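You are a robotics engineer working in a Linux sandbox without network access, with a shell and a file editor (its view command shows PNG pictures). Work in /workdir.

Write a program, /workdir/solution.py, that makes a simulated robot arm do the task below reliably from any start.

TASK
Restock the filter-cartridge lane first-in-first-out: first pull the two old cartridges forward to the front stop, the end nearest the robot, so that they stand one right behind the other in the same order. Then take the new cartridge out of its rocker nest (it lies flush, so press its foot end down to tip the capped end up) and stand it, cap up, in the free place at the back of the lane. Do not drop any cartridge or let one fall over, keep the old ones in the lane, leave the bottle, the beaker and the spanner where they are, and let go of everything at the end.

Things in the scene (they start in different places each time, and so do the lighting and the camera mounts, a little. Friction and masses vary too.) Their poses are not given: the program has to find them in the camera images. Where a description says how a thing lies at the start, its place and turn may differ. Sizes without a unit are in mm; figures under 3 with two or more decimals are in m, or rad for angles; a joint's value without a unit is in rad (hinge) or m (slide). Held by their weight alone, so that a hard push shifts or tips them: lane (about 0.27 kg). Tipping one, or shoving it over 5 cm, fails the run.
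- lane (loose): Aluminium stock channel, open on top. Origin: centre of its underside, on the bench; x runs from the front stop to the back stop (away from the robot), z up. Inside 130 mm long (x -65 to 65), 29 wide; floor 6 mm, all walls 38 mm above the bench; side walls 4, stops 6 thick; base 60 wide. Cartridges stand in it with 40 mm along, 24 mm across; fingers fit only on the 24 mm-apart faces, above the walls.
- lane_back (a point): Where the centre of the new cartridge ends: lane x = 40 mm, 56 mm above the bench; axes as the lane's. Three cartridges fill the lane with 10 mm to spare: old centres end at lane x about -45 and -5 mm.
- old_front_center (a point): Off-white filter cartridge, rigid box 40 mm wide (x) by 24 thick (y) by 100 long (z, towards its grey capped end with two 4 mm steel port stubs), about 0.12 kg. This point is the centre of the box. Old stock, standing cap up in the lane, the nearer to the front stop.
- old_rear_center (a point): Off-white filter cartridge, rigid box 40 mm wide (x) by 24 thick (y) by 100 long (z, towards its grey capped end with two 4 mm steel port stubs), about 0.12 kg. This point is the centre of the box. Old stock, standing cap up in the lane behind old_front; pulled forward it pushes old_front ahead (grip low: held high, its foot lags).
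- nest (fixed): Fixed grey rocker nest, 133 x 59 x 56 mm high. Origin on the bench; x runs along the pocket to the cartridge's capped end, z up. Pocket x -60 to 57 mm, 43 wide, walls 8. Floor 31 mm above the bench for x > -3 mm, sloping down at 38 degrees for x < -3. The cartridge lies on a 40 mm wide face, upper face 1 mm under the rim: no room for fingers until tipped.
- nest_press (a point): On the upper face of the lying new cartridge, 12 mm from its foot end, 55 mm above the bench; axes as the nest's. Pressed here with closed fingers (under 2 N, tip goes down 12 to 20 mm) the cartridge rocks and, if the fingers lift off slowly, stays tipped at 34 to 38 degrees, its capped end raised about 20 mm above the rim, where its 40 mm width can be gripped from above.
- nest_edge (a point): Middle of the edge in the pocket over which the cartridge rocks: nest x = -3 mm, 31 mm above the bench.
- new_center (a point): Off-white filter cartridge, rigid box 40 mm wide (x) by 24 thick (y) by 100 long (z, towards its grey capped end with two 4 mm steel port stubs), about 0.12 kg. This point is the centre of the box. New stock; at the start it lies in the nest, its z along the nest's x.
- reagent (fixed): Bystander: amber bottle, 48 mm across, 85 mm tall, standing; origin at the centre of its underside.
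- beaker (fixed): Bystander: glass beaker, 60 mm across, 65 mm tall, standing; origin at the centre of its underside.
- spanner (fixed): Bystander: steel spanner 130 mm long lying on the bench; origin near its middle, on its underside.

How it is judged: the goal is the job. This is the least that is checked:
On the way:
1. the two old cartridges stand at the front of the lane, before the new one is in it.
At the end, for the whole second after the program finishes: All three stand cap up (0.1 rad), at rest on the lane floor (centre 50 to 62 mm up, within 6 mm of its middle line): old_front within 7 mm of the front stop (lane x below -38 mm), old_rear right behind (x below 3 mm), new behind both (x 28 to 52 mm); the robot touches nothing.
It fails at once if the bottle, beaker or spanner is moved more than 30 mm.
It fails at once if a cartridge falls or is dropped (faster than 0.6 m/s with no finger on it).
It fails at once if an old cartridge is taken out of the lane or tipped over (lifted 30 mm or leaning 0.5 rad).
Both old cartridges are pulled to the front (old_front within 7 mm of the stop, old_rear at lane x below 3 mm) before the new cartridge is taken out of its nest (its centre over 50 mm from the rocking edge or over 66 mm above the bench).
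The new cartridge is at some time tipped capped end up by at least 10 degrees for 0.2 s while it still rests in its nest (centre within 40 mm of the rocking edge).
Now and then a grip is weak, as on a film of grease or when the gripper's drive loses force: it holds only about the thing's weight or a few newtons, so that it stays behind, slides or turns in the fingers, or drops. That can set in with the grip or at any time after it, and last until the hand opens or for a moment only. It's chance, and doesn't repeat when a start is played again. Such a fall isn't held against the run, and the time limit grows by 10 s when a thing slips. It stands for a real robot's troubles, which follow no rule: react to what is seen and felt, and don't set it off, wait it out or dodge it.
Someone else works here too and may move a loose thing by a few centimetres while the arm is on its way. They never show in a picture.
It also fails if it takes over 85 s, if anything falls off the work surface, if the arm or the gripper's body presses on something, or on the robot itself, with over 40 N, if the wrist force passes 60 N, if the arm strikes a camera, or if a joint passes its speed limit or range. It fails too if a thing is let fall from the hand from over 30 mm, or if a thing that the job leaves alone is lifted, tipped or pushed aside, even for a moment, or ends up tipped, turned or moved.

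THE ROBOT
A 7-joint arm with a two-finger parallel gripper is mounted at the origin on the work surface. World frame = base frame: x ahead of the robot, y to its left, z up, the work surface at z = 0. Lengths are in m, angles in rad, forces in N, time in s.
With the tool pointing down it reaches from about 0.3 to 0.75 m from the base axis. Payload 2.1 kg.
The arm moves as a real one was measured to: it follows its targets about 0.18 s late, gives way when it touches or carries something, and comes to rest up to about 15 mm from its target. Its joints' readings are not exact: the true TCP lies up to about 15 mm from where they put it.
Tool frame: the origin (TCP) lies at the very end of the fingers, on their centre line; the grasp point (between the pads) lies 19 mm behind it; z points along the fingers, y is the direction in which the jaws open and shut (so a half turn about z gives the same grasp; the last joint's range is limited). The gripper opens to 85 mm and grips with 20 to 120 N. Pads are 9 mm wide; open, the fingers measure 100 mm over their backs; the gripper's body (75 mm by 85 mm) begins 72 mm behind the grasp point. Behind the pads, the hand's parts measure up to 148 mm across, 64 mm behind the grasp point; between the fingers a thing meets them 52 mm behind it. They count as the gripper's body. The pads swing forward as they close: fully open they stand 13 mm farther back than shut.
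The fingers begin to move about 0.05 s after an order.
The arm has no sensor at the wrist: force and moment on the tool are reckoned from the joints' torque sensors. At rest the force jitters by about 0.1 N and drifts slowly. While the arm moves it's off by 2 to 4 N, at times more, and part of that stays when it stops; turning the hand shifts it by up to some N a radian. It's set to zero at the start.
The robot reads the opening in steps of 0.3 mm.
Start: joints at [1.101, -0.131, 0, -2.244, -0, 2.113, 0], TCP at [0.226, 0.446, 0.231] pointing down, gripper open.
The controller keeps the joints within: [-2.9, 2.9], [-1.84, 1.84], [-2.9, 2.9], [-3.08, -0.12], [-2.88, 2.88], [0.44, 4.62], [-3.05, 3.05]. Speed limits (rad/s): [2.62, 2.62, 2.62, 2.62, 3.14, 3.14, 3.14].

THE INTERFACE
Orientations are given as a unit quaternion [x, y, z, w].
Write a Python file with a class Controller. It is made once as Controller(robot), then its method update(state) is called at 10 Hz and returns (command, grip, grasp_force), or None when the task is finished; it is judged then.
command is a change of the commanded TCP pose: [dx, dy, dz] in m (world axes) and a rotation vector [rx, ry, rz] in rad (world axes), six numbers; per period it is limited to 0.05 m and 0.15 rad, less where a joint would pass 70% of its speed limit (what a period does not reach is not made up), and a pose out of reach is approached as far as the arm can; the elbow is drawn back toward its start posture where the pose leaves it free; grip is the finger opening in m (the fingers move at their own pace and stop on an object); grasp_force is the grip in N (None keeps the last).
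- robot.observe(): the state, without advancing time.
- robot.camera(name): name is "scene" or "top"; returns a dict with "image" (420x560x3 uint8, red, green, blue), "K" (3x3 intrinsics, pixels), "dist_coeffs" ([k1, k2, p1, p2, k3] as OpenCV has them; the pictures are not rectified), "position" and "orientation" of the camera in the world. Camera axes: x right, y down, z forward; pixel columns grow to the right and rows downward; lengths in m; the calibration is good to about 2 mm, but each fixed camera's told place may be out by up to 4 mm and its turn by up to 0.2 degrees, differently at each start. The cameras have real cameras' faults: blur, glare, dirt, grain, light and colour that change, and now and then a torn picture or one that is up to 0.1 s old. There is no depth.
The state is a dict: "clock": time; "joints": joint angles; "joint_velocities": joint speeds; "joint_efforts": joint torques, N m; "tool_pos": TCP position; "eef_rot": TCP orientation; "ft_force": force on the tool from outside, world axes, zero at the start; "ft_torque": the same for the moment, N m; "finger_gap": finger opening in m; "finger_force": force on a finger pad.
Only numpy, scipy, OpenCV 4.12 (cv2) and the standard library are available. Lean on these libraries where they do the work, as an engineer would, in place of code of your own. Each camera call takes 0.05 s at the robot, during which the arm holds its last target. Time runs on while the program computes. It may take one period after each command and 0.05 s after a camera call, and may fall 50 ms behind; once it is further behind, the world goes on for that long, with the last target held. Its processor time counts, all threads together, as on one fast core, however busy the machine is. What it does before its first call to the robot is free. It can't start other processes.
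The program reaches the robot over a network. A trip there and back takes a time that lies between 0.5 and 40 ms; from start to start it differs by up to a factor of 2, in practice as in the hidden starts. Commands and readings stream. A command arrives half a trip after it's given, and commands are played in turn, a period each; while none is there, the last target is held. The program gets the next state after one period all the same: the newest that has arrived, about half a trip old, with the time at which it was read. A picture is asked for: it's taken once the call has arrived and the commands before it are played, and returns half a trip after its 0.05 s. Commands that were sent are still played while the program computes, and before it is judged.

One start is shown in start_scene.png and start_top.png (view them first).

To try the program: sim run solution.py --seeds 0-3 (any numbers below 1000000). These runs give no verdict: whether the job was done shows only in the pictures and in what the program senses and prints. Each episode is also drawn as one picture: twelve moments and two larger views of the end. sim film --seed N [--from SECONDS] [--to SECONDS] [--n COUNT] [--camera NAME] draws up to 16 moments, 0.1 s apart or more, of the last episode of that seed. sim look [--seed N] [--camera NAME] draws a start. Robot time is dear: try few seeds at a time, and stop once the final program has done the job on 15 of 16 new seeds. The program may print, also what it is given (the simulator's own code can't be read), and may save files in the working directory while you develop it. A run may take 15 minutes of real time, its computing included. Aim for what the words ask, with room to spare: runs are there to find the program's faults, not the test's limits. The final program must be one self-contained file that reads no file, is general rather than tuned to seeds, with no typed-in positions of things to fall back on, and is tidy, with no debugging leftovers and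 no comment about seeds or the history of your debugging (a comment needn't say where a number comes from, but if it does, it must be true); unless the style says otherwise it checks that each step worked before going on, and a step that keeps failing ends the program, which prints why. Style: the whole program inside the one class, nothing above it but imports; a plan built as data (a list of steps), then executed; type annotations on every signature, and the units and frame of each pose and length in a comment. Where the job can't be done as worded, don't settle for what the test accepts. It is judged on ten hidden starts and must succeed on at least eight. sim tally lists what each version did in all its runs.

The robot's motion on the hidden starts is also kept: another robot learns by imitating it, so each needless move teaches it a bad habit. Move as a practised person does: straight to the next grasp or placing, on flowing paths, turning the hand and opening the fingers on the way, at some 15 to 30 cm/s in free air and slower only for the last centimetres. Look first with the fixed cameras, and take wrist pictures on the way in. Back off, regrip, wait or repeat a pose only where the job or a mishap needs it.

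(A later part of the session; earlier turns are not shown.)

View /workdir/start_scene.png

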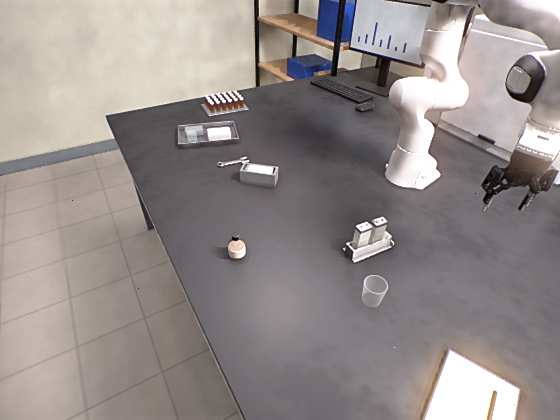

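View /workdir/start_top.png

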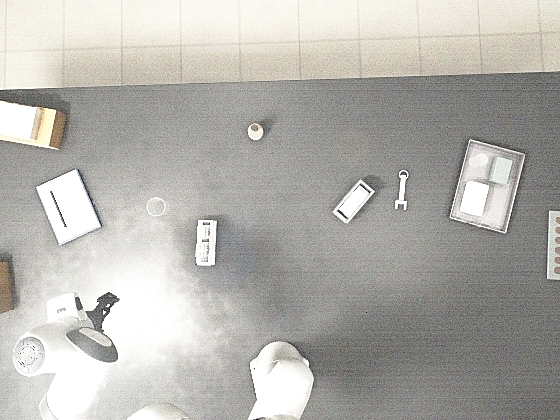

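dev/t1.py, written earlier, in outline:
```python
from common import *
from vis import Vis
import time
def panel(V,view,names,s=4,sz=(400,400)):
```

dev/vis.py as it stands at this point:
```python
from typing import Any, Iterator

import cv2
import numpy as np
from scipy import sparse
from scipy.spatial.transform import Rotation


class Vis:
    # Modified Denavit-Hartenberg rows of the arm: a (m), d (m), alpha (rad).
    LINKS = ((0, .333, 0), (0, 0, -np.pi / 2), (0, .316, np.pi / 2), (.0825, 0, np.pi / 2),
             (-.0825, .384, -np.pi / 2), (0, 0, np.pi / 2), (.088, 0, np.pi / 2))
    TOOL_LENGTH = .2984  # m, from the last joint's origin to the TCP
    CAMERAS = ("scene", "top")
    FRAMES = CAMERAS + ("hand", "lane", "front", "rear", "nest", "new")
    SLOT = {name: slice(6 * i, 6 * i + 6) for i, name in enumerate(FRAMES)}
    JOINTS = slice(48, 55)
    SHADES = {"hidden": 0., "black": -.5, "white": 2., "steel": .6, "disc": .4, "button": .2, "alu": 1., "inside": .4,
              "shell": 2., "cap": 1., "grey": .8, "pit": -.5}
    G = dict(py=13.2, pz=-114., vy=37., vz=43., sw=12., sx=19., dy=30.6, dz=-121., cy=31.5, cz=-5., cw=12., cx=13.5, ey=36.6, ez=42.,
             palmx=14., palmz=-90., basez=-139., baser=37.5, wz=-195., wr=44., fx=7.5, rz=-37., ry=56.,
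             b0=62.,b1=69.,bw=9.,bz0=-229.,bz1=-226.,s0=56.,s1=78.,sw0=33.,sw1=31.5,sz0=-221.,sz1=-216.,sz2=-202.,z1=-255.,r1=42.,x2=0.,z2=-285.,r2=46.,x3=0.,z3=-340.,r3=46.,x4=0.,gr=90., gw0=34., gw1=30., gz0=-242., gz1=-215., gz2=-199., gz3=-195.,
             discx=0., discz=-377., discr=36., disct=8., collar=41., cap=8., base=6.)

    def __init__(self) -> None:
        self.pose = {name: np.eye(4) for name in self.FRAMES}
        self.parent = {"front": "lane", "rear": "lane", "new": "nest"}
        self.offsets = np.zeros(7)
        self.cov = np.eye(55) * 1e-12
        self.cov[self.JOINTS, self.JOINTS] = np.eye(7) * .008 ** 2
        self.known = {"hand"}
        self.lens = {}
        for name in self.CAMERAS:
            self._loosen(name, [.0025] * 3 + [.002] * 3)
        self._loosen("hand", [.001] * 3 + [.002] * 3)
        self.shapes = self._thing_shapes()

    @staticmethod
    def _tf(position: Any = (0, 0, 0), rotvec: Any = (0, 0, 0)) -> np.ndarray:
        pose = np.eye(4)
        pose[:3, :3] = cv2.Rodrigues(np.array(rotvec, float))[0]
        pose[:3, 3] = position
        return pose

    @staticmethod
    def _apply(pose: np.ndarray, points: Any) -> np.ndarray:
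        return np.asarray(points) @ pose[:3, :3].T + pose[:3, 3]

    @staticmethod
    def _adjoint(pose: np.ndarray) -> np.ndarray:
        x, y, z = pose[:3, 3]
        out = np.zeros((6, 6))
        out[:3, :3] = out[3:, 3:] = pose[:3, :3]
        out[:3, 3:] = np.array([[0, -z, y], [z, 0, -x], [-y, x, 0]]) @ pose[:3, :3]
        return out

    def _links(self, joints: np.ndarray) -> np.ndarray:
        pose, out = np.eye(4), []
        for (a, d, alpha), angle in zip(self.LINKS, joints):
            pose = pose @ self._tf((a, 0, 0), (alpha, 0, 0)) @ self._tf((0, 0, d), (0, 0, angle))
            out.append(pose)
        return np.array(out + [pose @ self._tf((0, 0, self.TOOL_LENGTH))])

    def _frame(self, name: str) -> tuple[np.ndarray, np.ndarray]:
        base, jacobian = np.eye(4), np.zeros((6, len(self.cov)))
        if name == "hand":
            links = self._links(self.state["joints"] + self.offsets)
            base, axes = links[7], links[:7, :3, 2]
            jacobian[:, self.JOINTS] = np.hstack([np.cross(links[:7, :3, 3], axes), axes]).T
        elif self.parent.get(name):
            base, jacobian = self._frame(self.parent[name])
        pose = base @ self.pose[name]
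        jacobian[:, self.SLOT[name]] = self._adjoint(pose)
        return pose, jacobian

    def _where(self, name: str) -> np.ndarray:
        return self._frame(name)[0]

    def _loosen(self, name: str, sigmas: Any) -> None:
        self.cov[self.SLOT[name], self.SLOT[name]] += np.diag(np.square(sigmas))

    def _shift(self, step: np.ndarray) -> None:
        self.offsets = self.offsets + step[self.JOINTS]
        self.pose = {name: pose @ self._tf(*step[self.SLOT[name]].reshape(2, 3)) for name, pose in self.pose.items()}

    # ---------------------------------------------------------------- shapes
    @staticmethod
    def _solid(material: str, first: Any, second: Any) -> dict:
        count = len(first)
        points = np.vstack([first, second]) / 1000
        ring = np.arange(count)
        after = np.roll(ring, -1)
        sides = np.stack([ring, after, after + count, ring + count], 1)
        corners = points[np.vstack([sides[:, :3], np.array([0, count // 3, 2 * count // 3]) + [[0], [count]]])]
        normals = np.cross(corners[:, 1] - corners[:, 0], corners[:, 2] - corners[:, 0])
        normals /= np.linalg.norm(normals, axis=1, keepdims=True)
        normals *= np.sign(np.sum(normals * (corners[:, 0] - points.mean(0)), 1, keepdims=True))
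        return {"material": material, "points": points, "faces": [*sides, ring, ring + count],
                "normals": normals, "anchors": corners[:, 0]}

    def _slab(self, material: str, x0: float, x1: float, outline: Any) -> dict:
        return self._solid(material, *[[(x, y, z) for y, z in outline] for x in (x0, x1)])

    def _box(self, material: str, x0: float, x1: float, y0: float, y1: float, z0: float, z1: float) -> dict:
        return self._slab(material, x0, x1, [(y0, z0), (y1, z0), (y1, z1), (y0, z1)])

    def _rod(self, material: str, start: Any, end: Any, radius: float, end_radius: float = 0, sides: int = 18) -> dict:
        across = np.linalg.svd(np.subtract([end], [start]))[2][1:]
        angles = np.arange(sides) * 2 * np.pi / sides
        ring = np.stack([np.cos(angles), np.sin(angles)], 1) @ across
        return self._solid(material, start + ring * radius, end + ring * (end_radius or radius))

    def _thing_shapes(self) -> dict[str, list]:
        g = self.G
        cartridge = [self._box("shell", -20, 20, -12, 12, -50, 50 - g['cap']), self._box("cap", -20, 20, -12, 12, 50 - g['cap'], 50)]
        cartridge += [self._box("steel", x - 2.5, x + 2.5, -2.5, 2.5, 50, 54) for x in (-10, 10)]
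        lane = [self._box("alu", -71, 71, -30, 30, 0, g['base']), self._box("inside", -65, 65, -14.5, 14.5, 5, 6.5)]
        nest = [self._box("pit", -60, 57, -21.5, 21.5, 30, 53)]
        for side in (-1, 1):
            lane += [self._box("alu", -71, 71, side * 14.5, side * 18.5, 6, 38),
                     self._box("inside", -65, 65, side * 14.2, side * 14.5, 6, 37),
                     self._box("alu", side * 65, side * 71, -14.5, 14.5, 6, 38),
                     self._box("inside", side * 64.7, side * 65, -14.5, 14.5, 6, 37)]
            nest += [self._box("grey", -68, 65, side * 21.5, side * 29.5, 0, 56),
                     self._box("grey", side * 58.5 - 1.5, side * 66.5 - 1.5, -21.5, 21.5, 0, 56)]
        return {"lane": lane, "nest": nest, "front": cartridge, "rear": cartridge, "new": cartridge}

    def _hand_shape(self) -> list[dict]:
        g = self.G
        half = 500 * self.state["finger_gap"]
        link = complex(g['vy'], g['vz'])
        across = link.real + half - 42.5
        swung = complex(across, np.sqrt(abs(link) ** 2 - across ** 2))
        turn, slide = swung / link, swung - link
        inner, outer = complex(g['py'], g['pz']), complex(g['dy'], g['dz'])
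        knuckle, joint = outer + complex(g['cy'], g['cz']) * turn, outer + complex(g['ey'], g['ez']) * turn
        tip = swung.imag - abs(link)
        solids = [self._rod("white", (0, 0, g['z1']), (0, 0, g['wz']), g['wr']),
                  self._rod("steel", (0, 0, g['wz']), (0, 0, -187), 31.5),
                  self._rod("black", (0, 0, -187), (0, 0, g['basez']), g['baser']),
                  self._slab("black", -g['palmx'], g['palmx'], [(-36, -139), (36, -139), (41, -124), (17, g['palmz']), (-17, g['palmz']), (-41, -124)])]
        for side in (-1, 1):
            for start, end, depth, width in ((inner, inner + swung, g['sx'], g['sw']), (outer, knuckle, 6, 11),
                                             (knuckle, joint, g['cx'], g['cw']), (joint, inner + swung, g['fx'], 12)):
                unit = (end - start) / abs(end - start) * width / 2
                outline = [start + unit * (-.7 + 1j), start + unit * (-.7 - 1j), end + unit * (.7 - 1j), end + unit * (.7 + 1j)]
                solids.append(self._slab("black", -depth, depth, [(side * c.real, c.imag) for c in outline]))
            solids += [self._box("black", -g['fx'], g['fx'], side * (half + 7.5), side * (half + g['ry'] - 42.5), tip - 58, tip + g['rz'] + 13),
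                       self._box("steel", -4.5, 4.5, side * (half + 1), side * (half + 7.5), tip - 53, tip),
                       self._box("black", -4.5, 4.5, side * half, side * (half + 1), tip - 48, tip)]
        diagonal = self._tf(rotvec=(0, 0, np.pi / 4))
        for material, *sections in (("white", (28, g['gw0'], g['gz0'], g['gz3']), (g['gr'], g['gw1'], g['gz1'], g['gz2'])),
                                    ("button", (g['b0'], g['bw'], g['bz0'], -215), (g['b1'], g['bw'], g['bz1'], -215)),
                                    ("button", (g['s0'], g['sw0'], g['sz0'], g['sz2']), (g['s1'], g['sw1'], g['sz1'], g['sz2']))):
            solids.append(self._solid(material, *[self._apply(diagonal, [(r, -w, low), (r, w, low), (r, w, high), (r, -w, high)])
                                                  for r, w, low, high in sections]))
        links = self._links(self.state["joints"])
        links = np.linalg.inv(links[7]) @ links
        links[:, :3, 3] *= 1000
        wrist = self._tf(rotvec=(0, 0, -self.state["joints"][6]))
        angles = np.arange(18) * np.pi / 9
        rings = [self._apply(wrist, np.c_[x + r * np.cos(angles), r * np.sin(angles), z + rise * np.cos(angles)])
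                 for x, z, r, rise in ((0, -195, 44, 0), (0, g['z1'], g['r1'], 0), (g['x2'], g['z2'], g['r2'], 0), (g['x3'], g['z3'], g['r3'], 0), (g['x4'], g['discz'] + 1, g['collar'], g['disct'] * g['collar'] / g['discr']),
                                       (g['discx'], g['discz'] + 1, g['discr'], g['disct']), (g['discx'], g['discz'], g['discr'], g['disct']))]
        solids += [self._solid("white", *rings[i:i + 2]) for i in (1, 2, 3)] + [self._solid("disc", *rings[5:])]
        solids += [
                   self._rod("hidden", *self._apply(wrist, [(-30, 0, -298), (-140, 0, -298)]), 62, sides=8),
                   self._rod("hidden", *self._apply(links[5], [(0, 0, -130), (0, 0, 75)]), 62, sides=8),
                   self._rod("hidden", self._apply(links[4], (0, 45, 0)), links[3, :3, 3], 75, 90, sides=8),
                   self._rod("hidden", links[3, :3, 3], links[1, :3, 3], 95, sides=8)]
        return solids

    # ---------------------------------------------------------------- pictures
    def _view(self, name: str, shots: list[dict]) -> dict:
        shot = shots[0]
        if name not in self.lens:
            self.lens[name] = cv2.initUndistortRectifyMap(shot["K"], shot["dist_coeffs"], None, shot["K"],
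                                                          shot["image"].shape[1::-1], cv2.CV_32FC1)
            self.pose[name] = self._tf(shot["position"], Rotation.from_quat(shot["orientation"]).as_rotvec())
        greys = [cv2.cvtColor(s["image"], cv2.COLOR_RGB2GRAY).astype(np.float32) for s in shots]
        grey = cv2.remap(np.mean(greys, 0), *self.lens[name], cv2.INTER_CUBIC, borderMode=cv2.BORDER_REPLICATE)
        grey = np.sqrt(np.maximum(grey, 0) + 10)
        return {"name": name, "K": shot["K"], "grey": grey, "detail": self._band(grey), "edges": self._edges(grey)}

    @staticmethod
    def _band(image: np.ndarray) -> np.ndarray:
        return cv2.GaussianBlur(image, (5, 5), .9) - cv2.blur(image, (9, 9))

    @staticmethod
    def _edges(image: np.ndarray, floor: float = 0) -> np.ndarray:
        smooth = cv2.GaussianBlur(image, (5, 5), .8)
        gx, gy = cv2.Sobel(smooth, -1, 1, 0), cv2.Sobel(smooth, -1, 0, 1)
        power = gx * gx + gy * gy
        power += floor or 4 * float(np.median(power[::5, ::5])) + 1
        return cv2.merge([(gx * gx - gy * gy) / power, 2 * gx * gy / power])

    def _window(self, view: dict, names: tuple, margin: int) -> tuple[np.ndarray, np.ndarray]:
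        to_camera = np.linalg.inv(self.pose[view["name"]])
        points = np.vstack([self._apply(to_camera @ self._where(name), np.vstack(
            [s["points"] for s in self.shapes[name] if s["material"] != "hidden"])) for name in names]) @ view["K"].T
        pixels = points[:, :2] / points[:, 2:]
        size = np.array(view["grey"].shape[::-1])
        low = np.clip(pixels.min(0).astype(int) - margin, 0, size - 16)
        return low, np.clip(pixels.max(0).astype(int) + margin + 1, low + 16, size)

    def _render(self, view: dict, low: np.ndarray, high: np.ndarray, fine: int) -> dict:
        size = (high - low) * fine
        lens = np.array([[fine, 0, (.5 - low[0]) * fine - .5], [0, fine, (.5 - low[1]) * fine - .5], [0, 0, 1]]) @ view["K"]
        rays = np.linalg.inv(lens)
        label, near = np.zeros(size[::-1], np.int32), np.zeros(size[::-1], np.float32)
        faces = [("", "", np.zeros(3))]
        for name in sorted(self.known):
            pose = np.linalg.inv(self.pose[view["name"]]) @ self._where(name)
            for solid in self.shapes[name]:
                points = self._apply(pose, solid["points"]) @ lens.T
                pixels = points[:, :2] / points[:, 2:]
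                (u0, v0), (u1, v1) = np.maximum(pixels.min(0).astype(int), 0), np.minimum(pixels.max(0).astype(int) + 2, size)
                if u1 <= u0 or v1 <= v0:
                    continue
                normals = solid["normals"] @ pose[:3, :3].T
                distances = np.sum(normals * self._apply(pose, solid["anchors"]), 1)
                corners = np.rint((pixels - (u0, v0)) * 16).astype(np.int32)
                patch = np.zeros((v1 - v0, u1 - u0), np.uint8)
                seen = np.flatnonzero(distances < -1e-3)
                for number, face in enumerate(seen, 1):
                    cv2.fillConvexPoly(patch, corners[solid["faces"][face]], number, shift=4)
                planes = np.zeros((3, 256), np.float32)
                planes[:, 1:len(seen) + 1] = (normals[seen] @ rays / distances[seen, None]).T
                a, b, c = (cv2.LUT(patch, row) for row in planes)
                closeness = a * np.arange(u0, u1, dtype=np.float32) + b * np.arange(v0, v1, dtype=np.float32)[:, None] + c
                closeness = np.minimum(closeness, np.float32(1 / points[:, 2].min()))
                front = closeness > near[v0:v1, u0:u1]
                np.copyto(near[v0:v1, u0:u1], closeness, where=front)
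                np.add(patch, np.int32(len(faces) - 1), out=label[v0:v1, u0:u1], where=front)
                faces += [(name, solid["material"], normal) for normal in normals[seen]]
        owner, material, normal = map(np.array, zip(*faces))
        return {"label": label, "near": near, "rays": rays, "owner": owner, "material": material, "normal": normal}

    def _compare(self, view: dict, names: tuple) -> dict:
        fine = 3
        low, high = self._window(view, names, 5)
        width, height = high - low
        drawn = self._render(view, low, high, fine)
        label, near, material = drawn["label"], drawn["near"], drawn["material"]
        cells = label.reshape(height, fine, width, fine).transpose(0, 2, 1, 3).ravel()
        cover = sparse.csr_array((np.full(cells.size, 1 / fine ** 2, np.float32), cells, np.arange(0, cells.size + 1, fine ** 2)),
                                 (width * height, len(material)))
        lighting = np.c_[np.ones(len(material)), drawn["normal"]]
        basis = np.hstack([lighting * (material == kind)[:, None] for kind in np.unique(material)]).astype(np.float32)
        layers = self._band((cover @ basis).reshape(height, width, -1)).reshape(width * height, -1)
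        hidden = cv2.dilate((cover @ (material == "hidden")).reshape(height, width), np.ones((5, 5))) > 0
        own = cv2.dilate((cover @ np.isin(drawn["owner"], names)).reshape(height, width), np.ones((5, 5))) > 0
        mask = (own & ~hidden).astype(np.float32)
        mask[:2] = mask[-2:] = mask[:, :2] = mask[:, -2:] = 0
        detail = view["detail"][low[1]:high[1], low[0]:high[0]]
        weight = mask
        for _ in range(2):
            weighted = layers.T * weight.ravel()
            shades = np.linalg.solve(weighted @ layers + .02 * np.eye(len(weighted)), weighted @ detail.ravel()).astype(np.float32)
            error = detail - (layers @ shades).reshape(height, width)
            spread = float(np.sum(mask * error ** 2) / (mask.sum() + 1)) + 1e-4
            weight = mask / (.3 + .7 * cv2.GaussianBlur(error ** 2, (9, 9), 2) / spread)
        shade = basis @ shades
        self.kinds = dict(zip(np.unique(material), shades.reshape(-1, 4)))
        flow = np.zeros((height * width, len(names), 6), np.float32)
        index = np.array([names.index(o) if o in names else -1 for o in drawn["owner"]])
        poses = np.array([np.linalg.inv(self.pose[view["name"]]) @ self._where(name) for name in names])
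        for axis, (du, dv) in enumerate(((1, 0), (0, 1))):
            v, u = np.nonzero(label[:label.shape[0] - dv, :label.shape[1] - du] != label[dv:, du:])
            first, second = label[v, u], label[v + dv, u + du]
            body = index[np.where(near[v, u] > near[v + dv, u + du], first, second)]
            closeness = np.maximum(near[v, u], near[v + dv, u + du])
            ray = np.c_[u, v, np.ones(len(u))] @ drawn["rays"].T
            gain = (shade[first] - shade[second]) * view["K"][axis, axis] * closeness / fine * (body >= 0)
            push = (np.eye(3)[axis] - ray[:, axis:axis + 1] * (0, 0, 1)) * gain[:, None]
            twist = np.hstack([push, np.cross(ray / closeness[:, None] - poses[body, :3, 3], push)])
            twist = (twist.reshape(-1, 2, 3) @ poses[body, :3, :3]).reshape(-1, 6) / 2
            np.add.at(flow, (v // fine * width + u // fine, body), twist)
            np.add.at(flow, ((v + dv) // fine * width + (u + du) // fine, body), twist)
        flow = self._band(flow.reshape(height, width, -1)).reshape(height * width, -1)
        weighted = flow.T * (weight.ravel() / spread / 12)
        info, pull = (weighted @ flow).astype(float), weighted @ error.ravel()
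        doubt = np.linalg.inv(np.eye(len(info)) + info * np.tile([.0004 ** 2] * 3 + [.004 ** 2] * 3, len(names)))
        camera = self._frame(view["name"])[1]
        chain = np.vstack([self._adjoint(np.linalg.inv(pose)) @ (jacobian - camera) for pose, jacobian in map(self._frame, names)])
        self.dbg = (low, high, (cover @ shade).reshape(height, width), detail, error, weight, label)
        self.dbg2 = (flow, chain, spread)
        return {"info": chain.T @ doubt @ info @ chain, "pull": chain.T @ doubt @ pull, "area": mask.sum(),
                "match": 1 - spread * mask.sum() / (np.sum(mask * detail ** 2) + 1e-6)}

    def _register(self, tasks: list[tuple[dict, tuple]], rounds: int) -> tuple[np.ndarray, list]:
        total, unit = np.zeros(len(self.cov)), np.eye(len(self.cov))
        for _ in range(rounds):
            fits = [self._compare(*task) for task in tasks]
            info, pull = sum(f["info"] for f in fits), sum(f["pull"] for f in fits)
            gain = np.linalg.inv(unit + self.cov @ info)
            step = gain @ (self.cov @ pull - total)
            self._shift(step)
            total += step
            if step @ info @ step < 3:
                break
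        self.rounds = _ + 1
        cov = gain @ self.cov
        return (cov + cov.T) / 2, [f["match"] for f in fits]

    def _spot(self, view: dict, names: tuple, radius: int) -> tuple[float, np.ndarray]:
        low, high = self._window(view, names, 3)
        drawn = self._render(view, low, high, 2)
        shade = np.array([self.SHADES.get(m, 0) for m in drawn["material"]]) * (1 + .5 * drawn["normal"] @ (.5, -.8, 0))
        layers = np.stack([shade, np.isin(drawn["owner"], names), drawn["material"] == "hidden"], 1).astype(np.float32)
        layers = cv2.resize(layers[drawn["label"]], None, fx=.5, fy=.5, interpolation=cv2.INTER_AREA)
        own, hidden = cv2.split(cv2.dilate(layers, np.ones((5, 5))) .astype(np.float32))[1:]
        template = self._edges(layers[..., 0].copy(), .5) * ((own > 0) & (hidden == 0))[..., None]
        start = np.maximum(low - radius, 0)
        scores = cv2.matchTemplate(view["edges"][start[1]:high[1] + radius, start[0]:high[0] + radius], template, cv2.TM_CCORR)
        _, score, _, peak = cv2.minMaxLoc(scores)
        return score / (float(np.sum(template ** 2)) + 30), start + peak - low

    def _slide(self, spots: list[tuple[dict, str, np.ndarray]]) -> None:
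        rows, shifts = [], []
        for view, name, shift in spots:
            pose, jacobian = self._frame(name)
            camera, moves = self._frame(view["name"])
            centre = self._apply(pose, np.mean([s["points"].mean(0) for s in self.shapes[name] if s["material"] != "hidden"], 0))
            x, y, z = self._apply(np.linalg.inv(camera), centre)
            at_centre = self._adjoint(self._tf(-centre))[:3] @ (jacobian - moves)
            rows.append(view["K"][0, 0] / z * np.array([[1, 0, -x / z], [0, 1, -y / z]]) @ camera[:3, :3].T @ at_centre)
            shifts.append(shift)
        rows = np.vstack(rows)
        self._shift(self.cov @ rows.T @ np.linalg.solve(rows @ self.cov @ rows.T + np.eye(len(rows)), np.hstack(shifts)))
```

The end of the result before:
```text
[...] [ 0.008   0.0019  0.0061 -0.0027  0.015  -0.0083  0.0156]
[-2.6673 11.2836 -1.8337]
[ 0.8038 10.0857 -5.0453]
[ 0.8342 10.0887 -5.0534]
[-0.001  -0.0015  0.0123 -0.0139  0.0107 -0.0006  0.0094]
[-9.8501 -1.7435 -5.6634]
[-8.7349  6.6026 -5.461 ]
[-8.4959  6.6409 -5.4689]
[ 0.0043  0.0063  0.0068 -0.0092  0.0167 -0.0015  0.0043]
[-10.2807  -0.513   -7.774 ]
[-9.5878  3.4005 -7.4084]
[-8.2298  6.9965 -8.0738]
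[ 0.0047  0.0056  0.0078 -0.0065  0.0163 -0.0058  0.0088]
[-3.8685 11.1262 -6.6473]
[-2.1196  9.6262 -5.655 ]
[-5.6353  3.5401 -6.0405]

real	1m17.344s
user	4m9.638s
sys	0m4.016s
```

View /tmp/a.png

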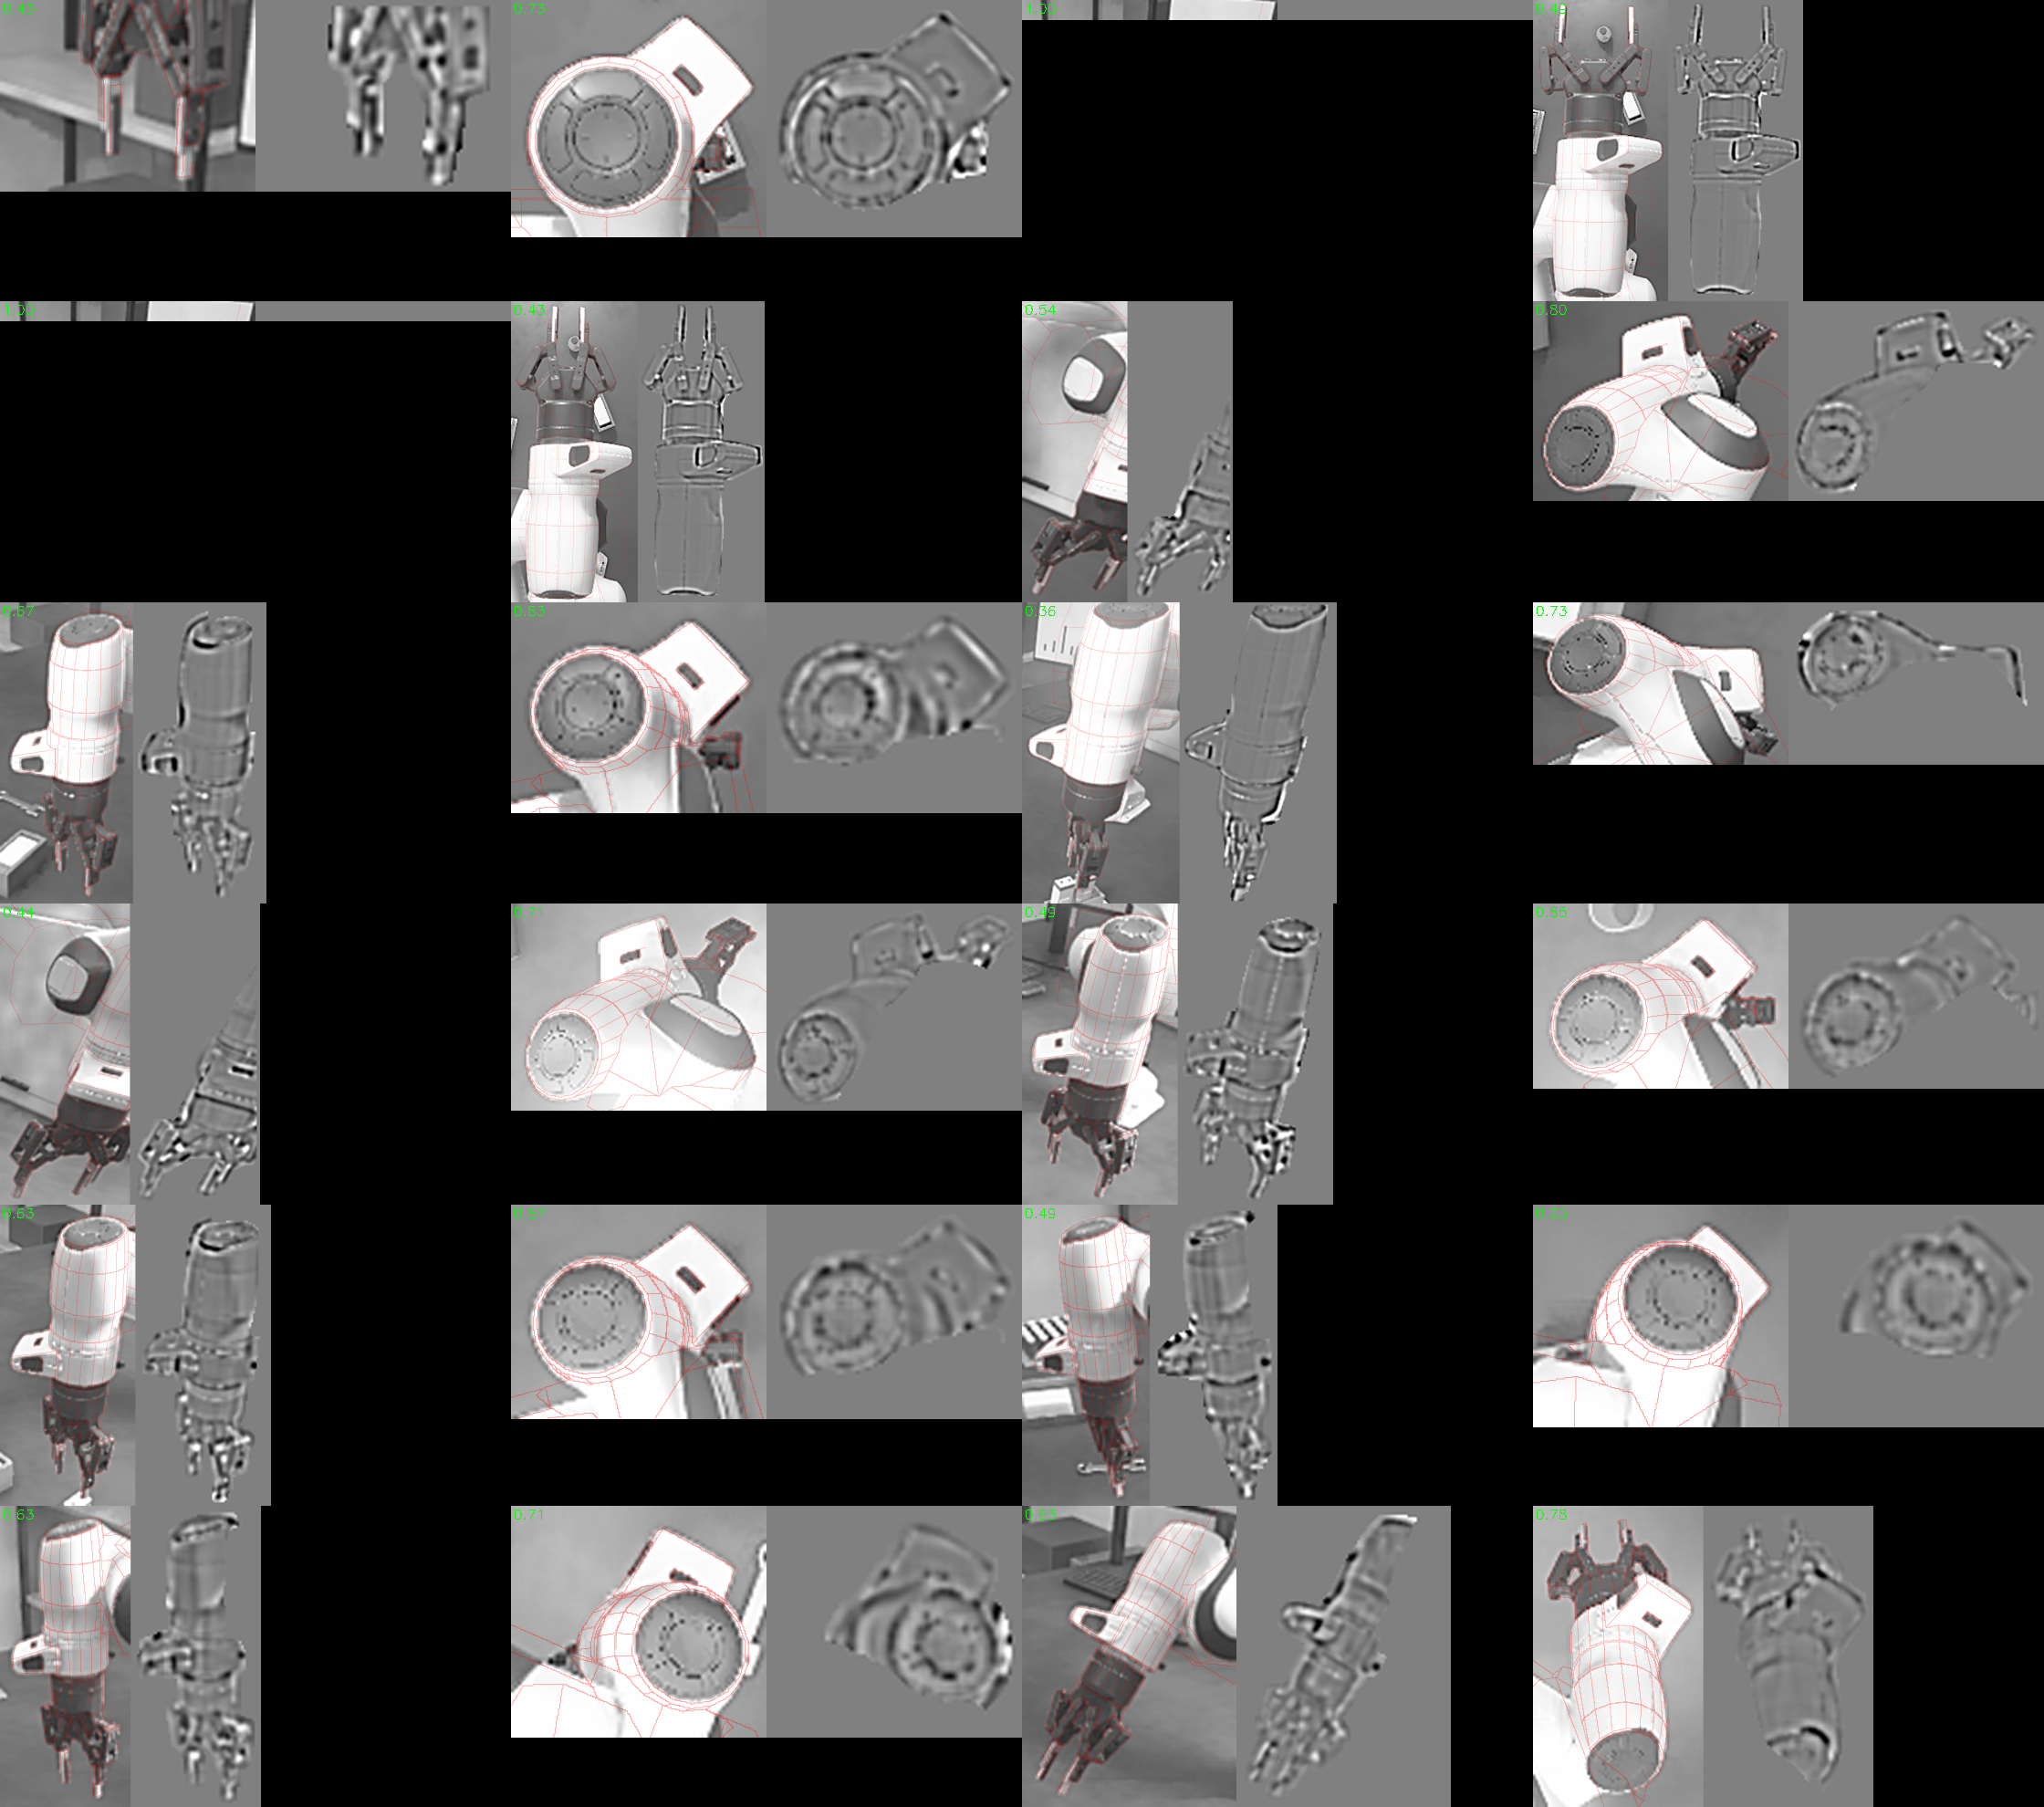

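```bash
cd /workdir/dev; python3 - <<'E'
s=open('vis.py').read()
s=s.replace("z + rise * np.cos(angles)])","z + rise * (np.cos(angles) + g['sad'] / 8 * np.cos(2 * angles))])").replace("b0=62.,","sad=1.,b0=62.,")
s+='''
    def _family(self, name: str) -> tuple:
        return (name, *(child for child, parent in self.parent.items() if parent == name and child in self.known))

    def _search(self, views: list[dict], name: str, guesses: list[np.ndarray], radius: int, keep: int = 4) -> float:
        names, found = self._family(name), []
        for guess in guesses:
            self.pose[name] = guess
            score, shift = self._spot(views[0], names, radius)
            found.append((score, self._glide(views[0], guess, shift)))
        checked = []
        for _, guess in sorted(found, key=lambda f: -f[0])[:keep]:
            self.pose[name] = guess
            spots = [self._spot(view, names, 5) for view in views]
            checked.append((np.mean([s[0] for s in spots]), self._glide(views[0], guess, spots[0][1])))
        self.dbg3 = [round(float(c[0]), 2) for c in checked]
        score, self.pose[name] = max(checked, key=lambda c: c[0])
        return score

    def _glide(self, view: dict, pose: np.ndarray, shift: np.ndarray) -> np.ndarray:
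        camera = self.pose[view["name"]]
        centre = np.array([pose[0, 3], pose[1, 3], .04])
        pixel = view["K"] @ self._apply(np.linalg.inv(camera), centre)
        ray = camera[:3, :3] @ np.linalg.solve(view["K"], pixel / pixel[2] + (*shift, 0))
        return self._tf(camera[:3, 3] + ray * (centre[2] - camera[2, 3]) / ray[2] - centre) @ pose
'''
open('vis.py','w').write(s)
E
cat > t3.py <<'E'
from t1 import *
import json
Vis.G.update(json.load(open('G.json')))
def one(i):
    d=load(i);V=Vis();V.state=d['state'];V.shapes['hand']=V._hand_shape();t=time.time()
    views=[V._view(c,d[c][:2]) for c in('top','scene')]
    V.pose['new']=V._tf((0,0,.043),(0,np.pi/2,0))@V._tf(rotvec=(0,0,np.pi/2))
    V.pose['front']=V._tf((-.015,0,.056));V.pose['rear']=V._tf((.037,0,.056));info=[]
    for name,kids in(('nest',['new']),('lane',['front','rear'])):
        V.known|={name,*kids}
        V._search(views,name,[V._tf((.53,y,0),(0,0,a)) for y in(-.17,.17) for a in np.arange(-.9,.91,.18)],70,5);info.append(V.dbg3)
        V._loosen(name,[.01,.01,0,0,0,.1])
    t1=time.time()
    V._loosen('new',[.001,0,.003,0,0,0])
    for k in('front','rear'):V._loosen(k,[.01,.0012,0,0,0,.03])
    V._slide([(v,n,V._spot(v,V._family(n),10 if n=='hand' else 5)[1]) for v in views for n in('hand','lane','nest')])
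    V.cov,m=V._register([(v,V._family(n)) for v in views for n in('hand','lane','nest')],10)
    ya=lambda n:np.arctan2(V.pose[n][1,0],V.pose[n][0,0])
    s='%d %s t %.2f %.2f r%d'%(i,info,t1-t,time.time()-t1,V.rounds)+str(np.round(m,2))+'\n   lane %s %.2f nest %s %.2f'%(V.pose['lane'][:2,3].round(3),ya('lane'),V.pose['nest'][:2,3].round(3),ya('nest'))+' '.join(str((V.pose[k][:2,3]*1e3).round(1)) for k in('front','rear','new'))+' hand'+str(((V._where('hand')[:3,3]-V.state['tool_pos'])*1e3).round(1))+' cam'+str([((V.pose[c][:3,3]-d[c][0]['position'])*1e3).round(1) for c in V.CAMERAS])
    return s,[panel(V,v,V._family(n),sz=(250,250)) for n in('lane','nest') for v in views]
from multiprocessing import Pool
r=Pool(4).map(one,range(16))
for s,_ in r:print(s)
grid(sum([r[i][1] for i in(0,1,3,4,7,8,9,11)],[]),4)
E
export OMP_NUM_THREADS=1 OPENBLAS_NUM_THREADS=1; time python3 t3.py
```

View /tmp/a.png

```text
0 [[0.79, 0.55, 0.5, 0.39, 0.38], [0.66, 0.59, 0.39, 0.47, 0.36]] t 0.26 0.34 r6[0.59 0.89 0.9  0.38 0.9  0.89]
   lane [ 0.658 -0.081] -0.29 nest [0.584 0.151] 0.18[-19.8   0.4] [45.3  0.3] [-0.3 -0.4] hand[-8.1 -0.8 -0.9] cam[array([4.2, 1.8, 1.7]), array([-1.3, -1.3,  1.7])]
1 [[0.83, 0.84, 0.63, 0.63, 0.54], [0.56, 0.57, 0.34, 0.39, 0.34]] t 0.26 0.22 r4[0.71 0.87 0.93 0.6  0.8  0.9 ]
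   lane [0.533 0.157] 0.27 nest [ 0.59  -0.056] 0.16[-11.7   0.1] [34.4  0.8] [-0.  -0.3] hand[-10.1   1.7  -3. ] cam[array([0.7, 2.7, 5. ]), array([ 1.7, -3.5,  4.2])]
2 [[0.73, 0.68, 0.34, 0.3, 0.44], [0.75, 0.68, 0.5, 0.36, 0.46]] t 0.26 0.23 r4[0.65 0.87 0.89 0.54 0.89 0.91]
   lane [ 0.564 -0.094] -0.24 nest [0.645 0.212] -0.10[-13.7  -0.2] [40.5  0.3] [ 0.4 -0.2] hand[-7.3  0.9 -3.4] cam[array([3.9, 0.4, 4.1]), array([-1. , -0.5,  0.8])]
3 [[0.88, 0.7, 0.61, 0.35, 0.39], [0.71, 0.56, 0.35, 0.24, 0.2]] t 0.26 0.17 r3[0.74 0.8  0.91 0.57 0.73 0.9 ]
   lane [0.568 0.218] 0.05 nest [ 0.607 -0.15 ] -0.03[-14.5   0.1] [34.5 -0.5] [0.4 0.1] hand[-7.1  0.1 -3.4] cam[array([1.9, 0.8, 3.3]), array([ 0.4, -0.4,  3.9])]
4 [[0.76, 0.68, 0.4, 0.39, 0.49], [0.6, 0.55, 0.41, 0.37, 0.36]] t 0.26 0.29 r5[0.73 0.82 0.9  0.59 0.8  0.9 ]
   lane [ 0.626 -0.176] -0.25 nest [0.595 0.228] -0.43[-9.7  1. ] [41.2  0.4] [ 0.9 -0.5] hand[-10.7   0.1  -3.3] cam[array([1.5, 0.4, 0. ]), array([ 0.9, -0.5,  7.1])]
5 [[0.68, 0.68, 0.33, 0.39, 0.42], [0.6, 0.54, 0.33, 0.31, 0.39]] t 0.25 0.22 r4[0.62 0.81 0.93 0.37 0.85 0.91]
   lane [0.462 0.078] -0.13 nest [ 0.565 -0.081] -0.46[-9.5 -0. ] [43.8 -0.1] [-0.2 -0.3] hand[-8.1 -0.3 -2.5] cam[array([0.8, 1.5, 0.8]), array([ 0.9, -1.3,  5.1])]
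6 [[0.71, 0.58, 0.41, 0.39, 0.45], [0.56, 0.52, 0.33, 0.34, 0.29]] t 0.25 0.23 r4[0.69 0.89 0.89 0.6  0.76 0.91]
   lane [ 0.64  -0.085] -0.07 nest [0.518 0.244] -0.04[-9.6  1.7] [35.   0.4] [-0.5  0.1] hand[-8.9 -0.7 -3.6] cam[array([-0.4, -0.4, -0.3]), array([2.1, 0.2, 4.8])]
7 [[0.81, 0.81, 0.67, 0.67, 0.51], [0.73, 0.36, 0.5, 0.37, 0.44]] t 0.25 0.27 r5[0.72 0.81 0.94 0.48 0.68 0.92]
   lane [0.405 0.271] -0.17 nest [ 0.508 -0.056] 0.41[-15.9  -0.5] [38.8 -0.6] [ 1.4 -0.4] hand[-9.2 -0.6 -3.8] cam[array([2.6, 1.2, 1.7]), array([1.1, 0.3, 5.8])]
8 [[0.67, 0.6, 0.39, 0.4, 0.36], [0.66, 0.48, 0.42, 0.66, 0.48]] t 0.25 0.23 r4[0.78 0.87 0.92 0.53 0.62 0.83]
   lane [ 0.598 -0.056] 0.17 nest [0.481 0.131] -0.11[-18.7   1. ] [40.1 -0.5] [ 0.1 -0.4] hand[-8.  -0.5 -4.4] cam[array([1.3, 0.1, 2.8]), array([ 1.1, -0.5,  6.7])]
9 [[0.68, 0.61, 0.34, 0.27, 0.27], [0.64, 0.3, 0.43, 0.36, 0.3]] t 0.25 0.17 r3[0.63 0.8  0.86 0.33 0.86 0.9 ]
   lane [0.471 0.13 ] 0.17 nest [ 0.612 -0.115] 0.11[-11.9   1.1] [37.7  0. ] [ 0.7 -0.1] hand[-5.1 -2.3 -1. ] cam[array([3.2, 1.8, 5.6]), array([-1.3, -0.6, -0.2])]
10 [[0.75, 0.72, 0.75, 0.72, 0.38], [0.77, 0.67, 0.56, 0.35, 0.47]] t 0.26 0.27 r5[0.63 0.87 0.93 0.6  0.85 0.87]
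   lane [ 0.624 -0.109] -0.22 nest [0.505 0.062] 0.10[-12.    0.4] [44.   0.9] [ 0.4 -0.8] hand[-7.9  0.4 -2.8] cam[array([2. , 0.1, 2.6]), array([ 0.6, -0.7,  6.8])]
11 [[0.8, 0.59, 0.55, 0.35, 0.34], [0.57, 0.55, 0.35, 0.34, 0.36]] t 0.26 0.24 r4[0.78 0.86 0.89 0.62 0.79 0.89]
   lane [ 0.456 -0.074] -0.28 nest [0.425 0.182] -0.02[-17.6   0.4] [40.7  0.3] [-0.1  0.1] hand[-12.1  -0.7  -3.1] cam[array([0.3, 1.5, 1.3]), array([ 2.3, -0.4,  5.1])]
12 [[0.71, 0.67, 0.43, 0.48, 0.37], [0.62, 0.47, 0.37, 0.39, 0.38]] t 0.26 0.23 r4[0.82 0.88 0.92 0.5  0.76 0.9 ]
   lane [0.443 0.176] -0.19 nest [ 0.497 -0.223] -0.25[-19.1   1.3] [42.2  0.4] [ 1.1 -0.4] hand[-7.3  1.  -5.5] cam[array([0.7, 0.4, 2.4]), array([ 0.9, -2.1,  5.3])]
13 [[0.82, 0.66, 0.52, 0.34, 0.28], [0.66, 0.5, 0.29, 0.32, 0.44]] t 0.25 0.24 r4[0.65 0.8  0.9  0.43 0.83 0.87]
   lane [0.465 0.094] -0.15 nest [ 0.621 -0.159] -0.22[-16.8   1.2] [44.3  0.1] [-0.3  0.1] hand[-9.6  1.3 -4.9] cam[array([4. , 1.6, 1.6]), array([-0.8, -1.9,  1.9])]
14 [[0.63, 0.61, 0.41, 0.35, 0.42], [0.6, 0.32, 0.35, 0.46, 0.35]] t 0.26 0.23 r4[0.73 0.85 0.93 0.46 0.74 0.67]
   lane [0.631 0.23 ] 0.22 nest [ 0.503 -0.257] 0.25[-12.5  -0.2] [39.1  0. ] [0.8 0.4] hand[-9.3  1.6 -2.8] cam[array([1.4, 1. , 3.5]), array([ 1.4, -1.5,  4.1])]
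15 [[0.76, 0.63, 0.48, 0.36, 0.34], [0.55, 0.57, 0.38, 0.29, 0.4]] t 0.27 0.27 r5[0.82 0.72 0.94 0.49 0.83 0.9 ]
   lane [ 0.498 -0.264] -0.27 nest [0.446 0.178] -0.13[-11.1   0.1] [41.8  1.1] [-0.2 -0.2] hand[-9.8  1.2 -1.8] cam[array([2.9, 2.1, 4.9]), array([ 0.6, -1.8,  5.4])]

real	0m2.796s
user	0m8.829s
sys	0m0.252s
```

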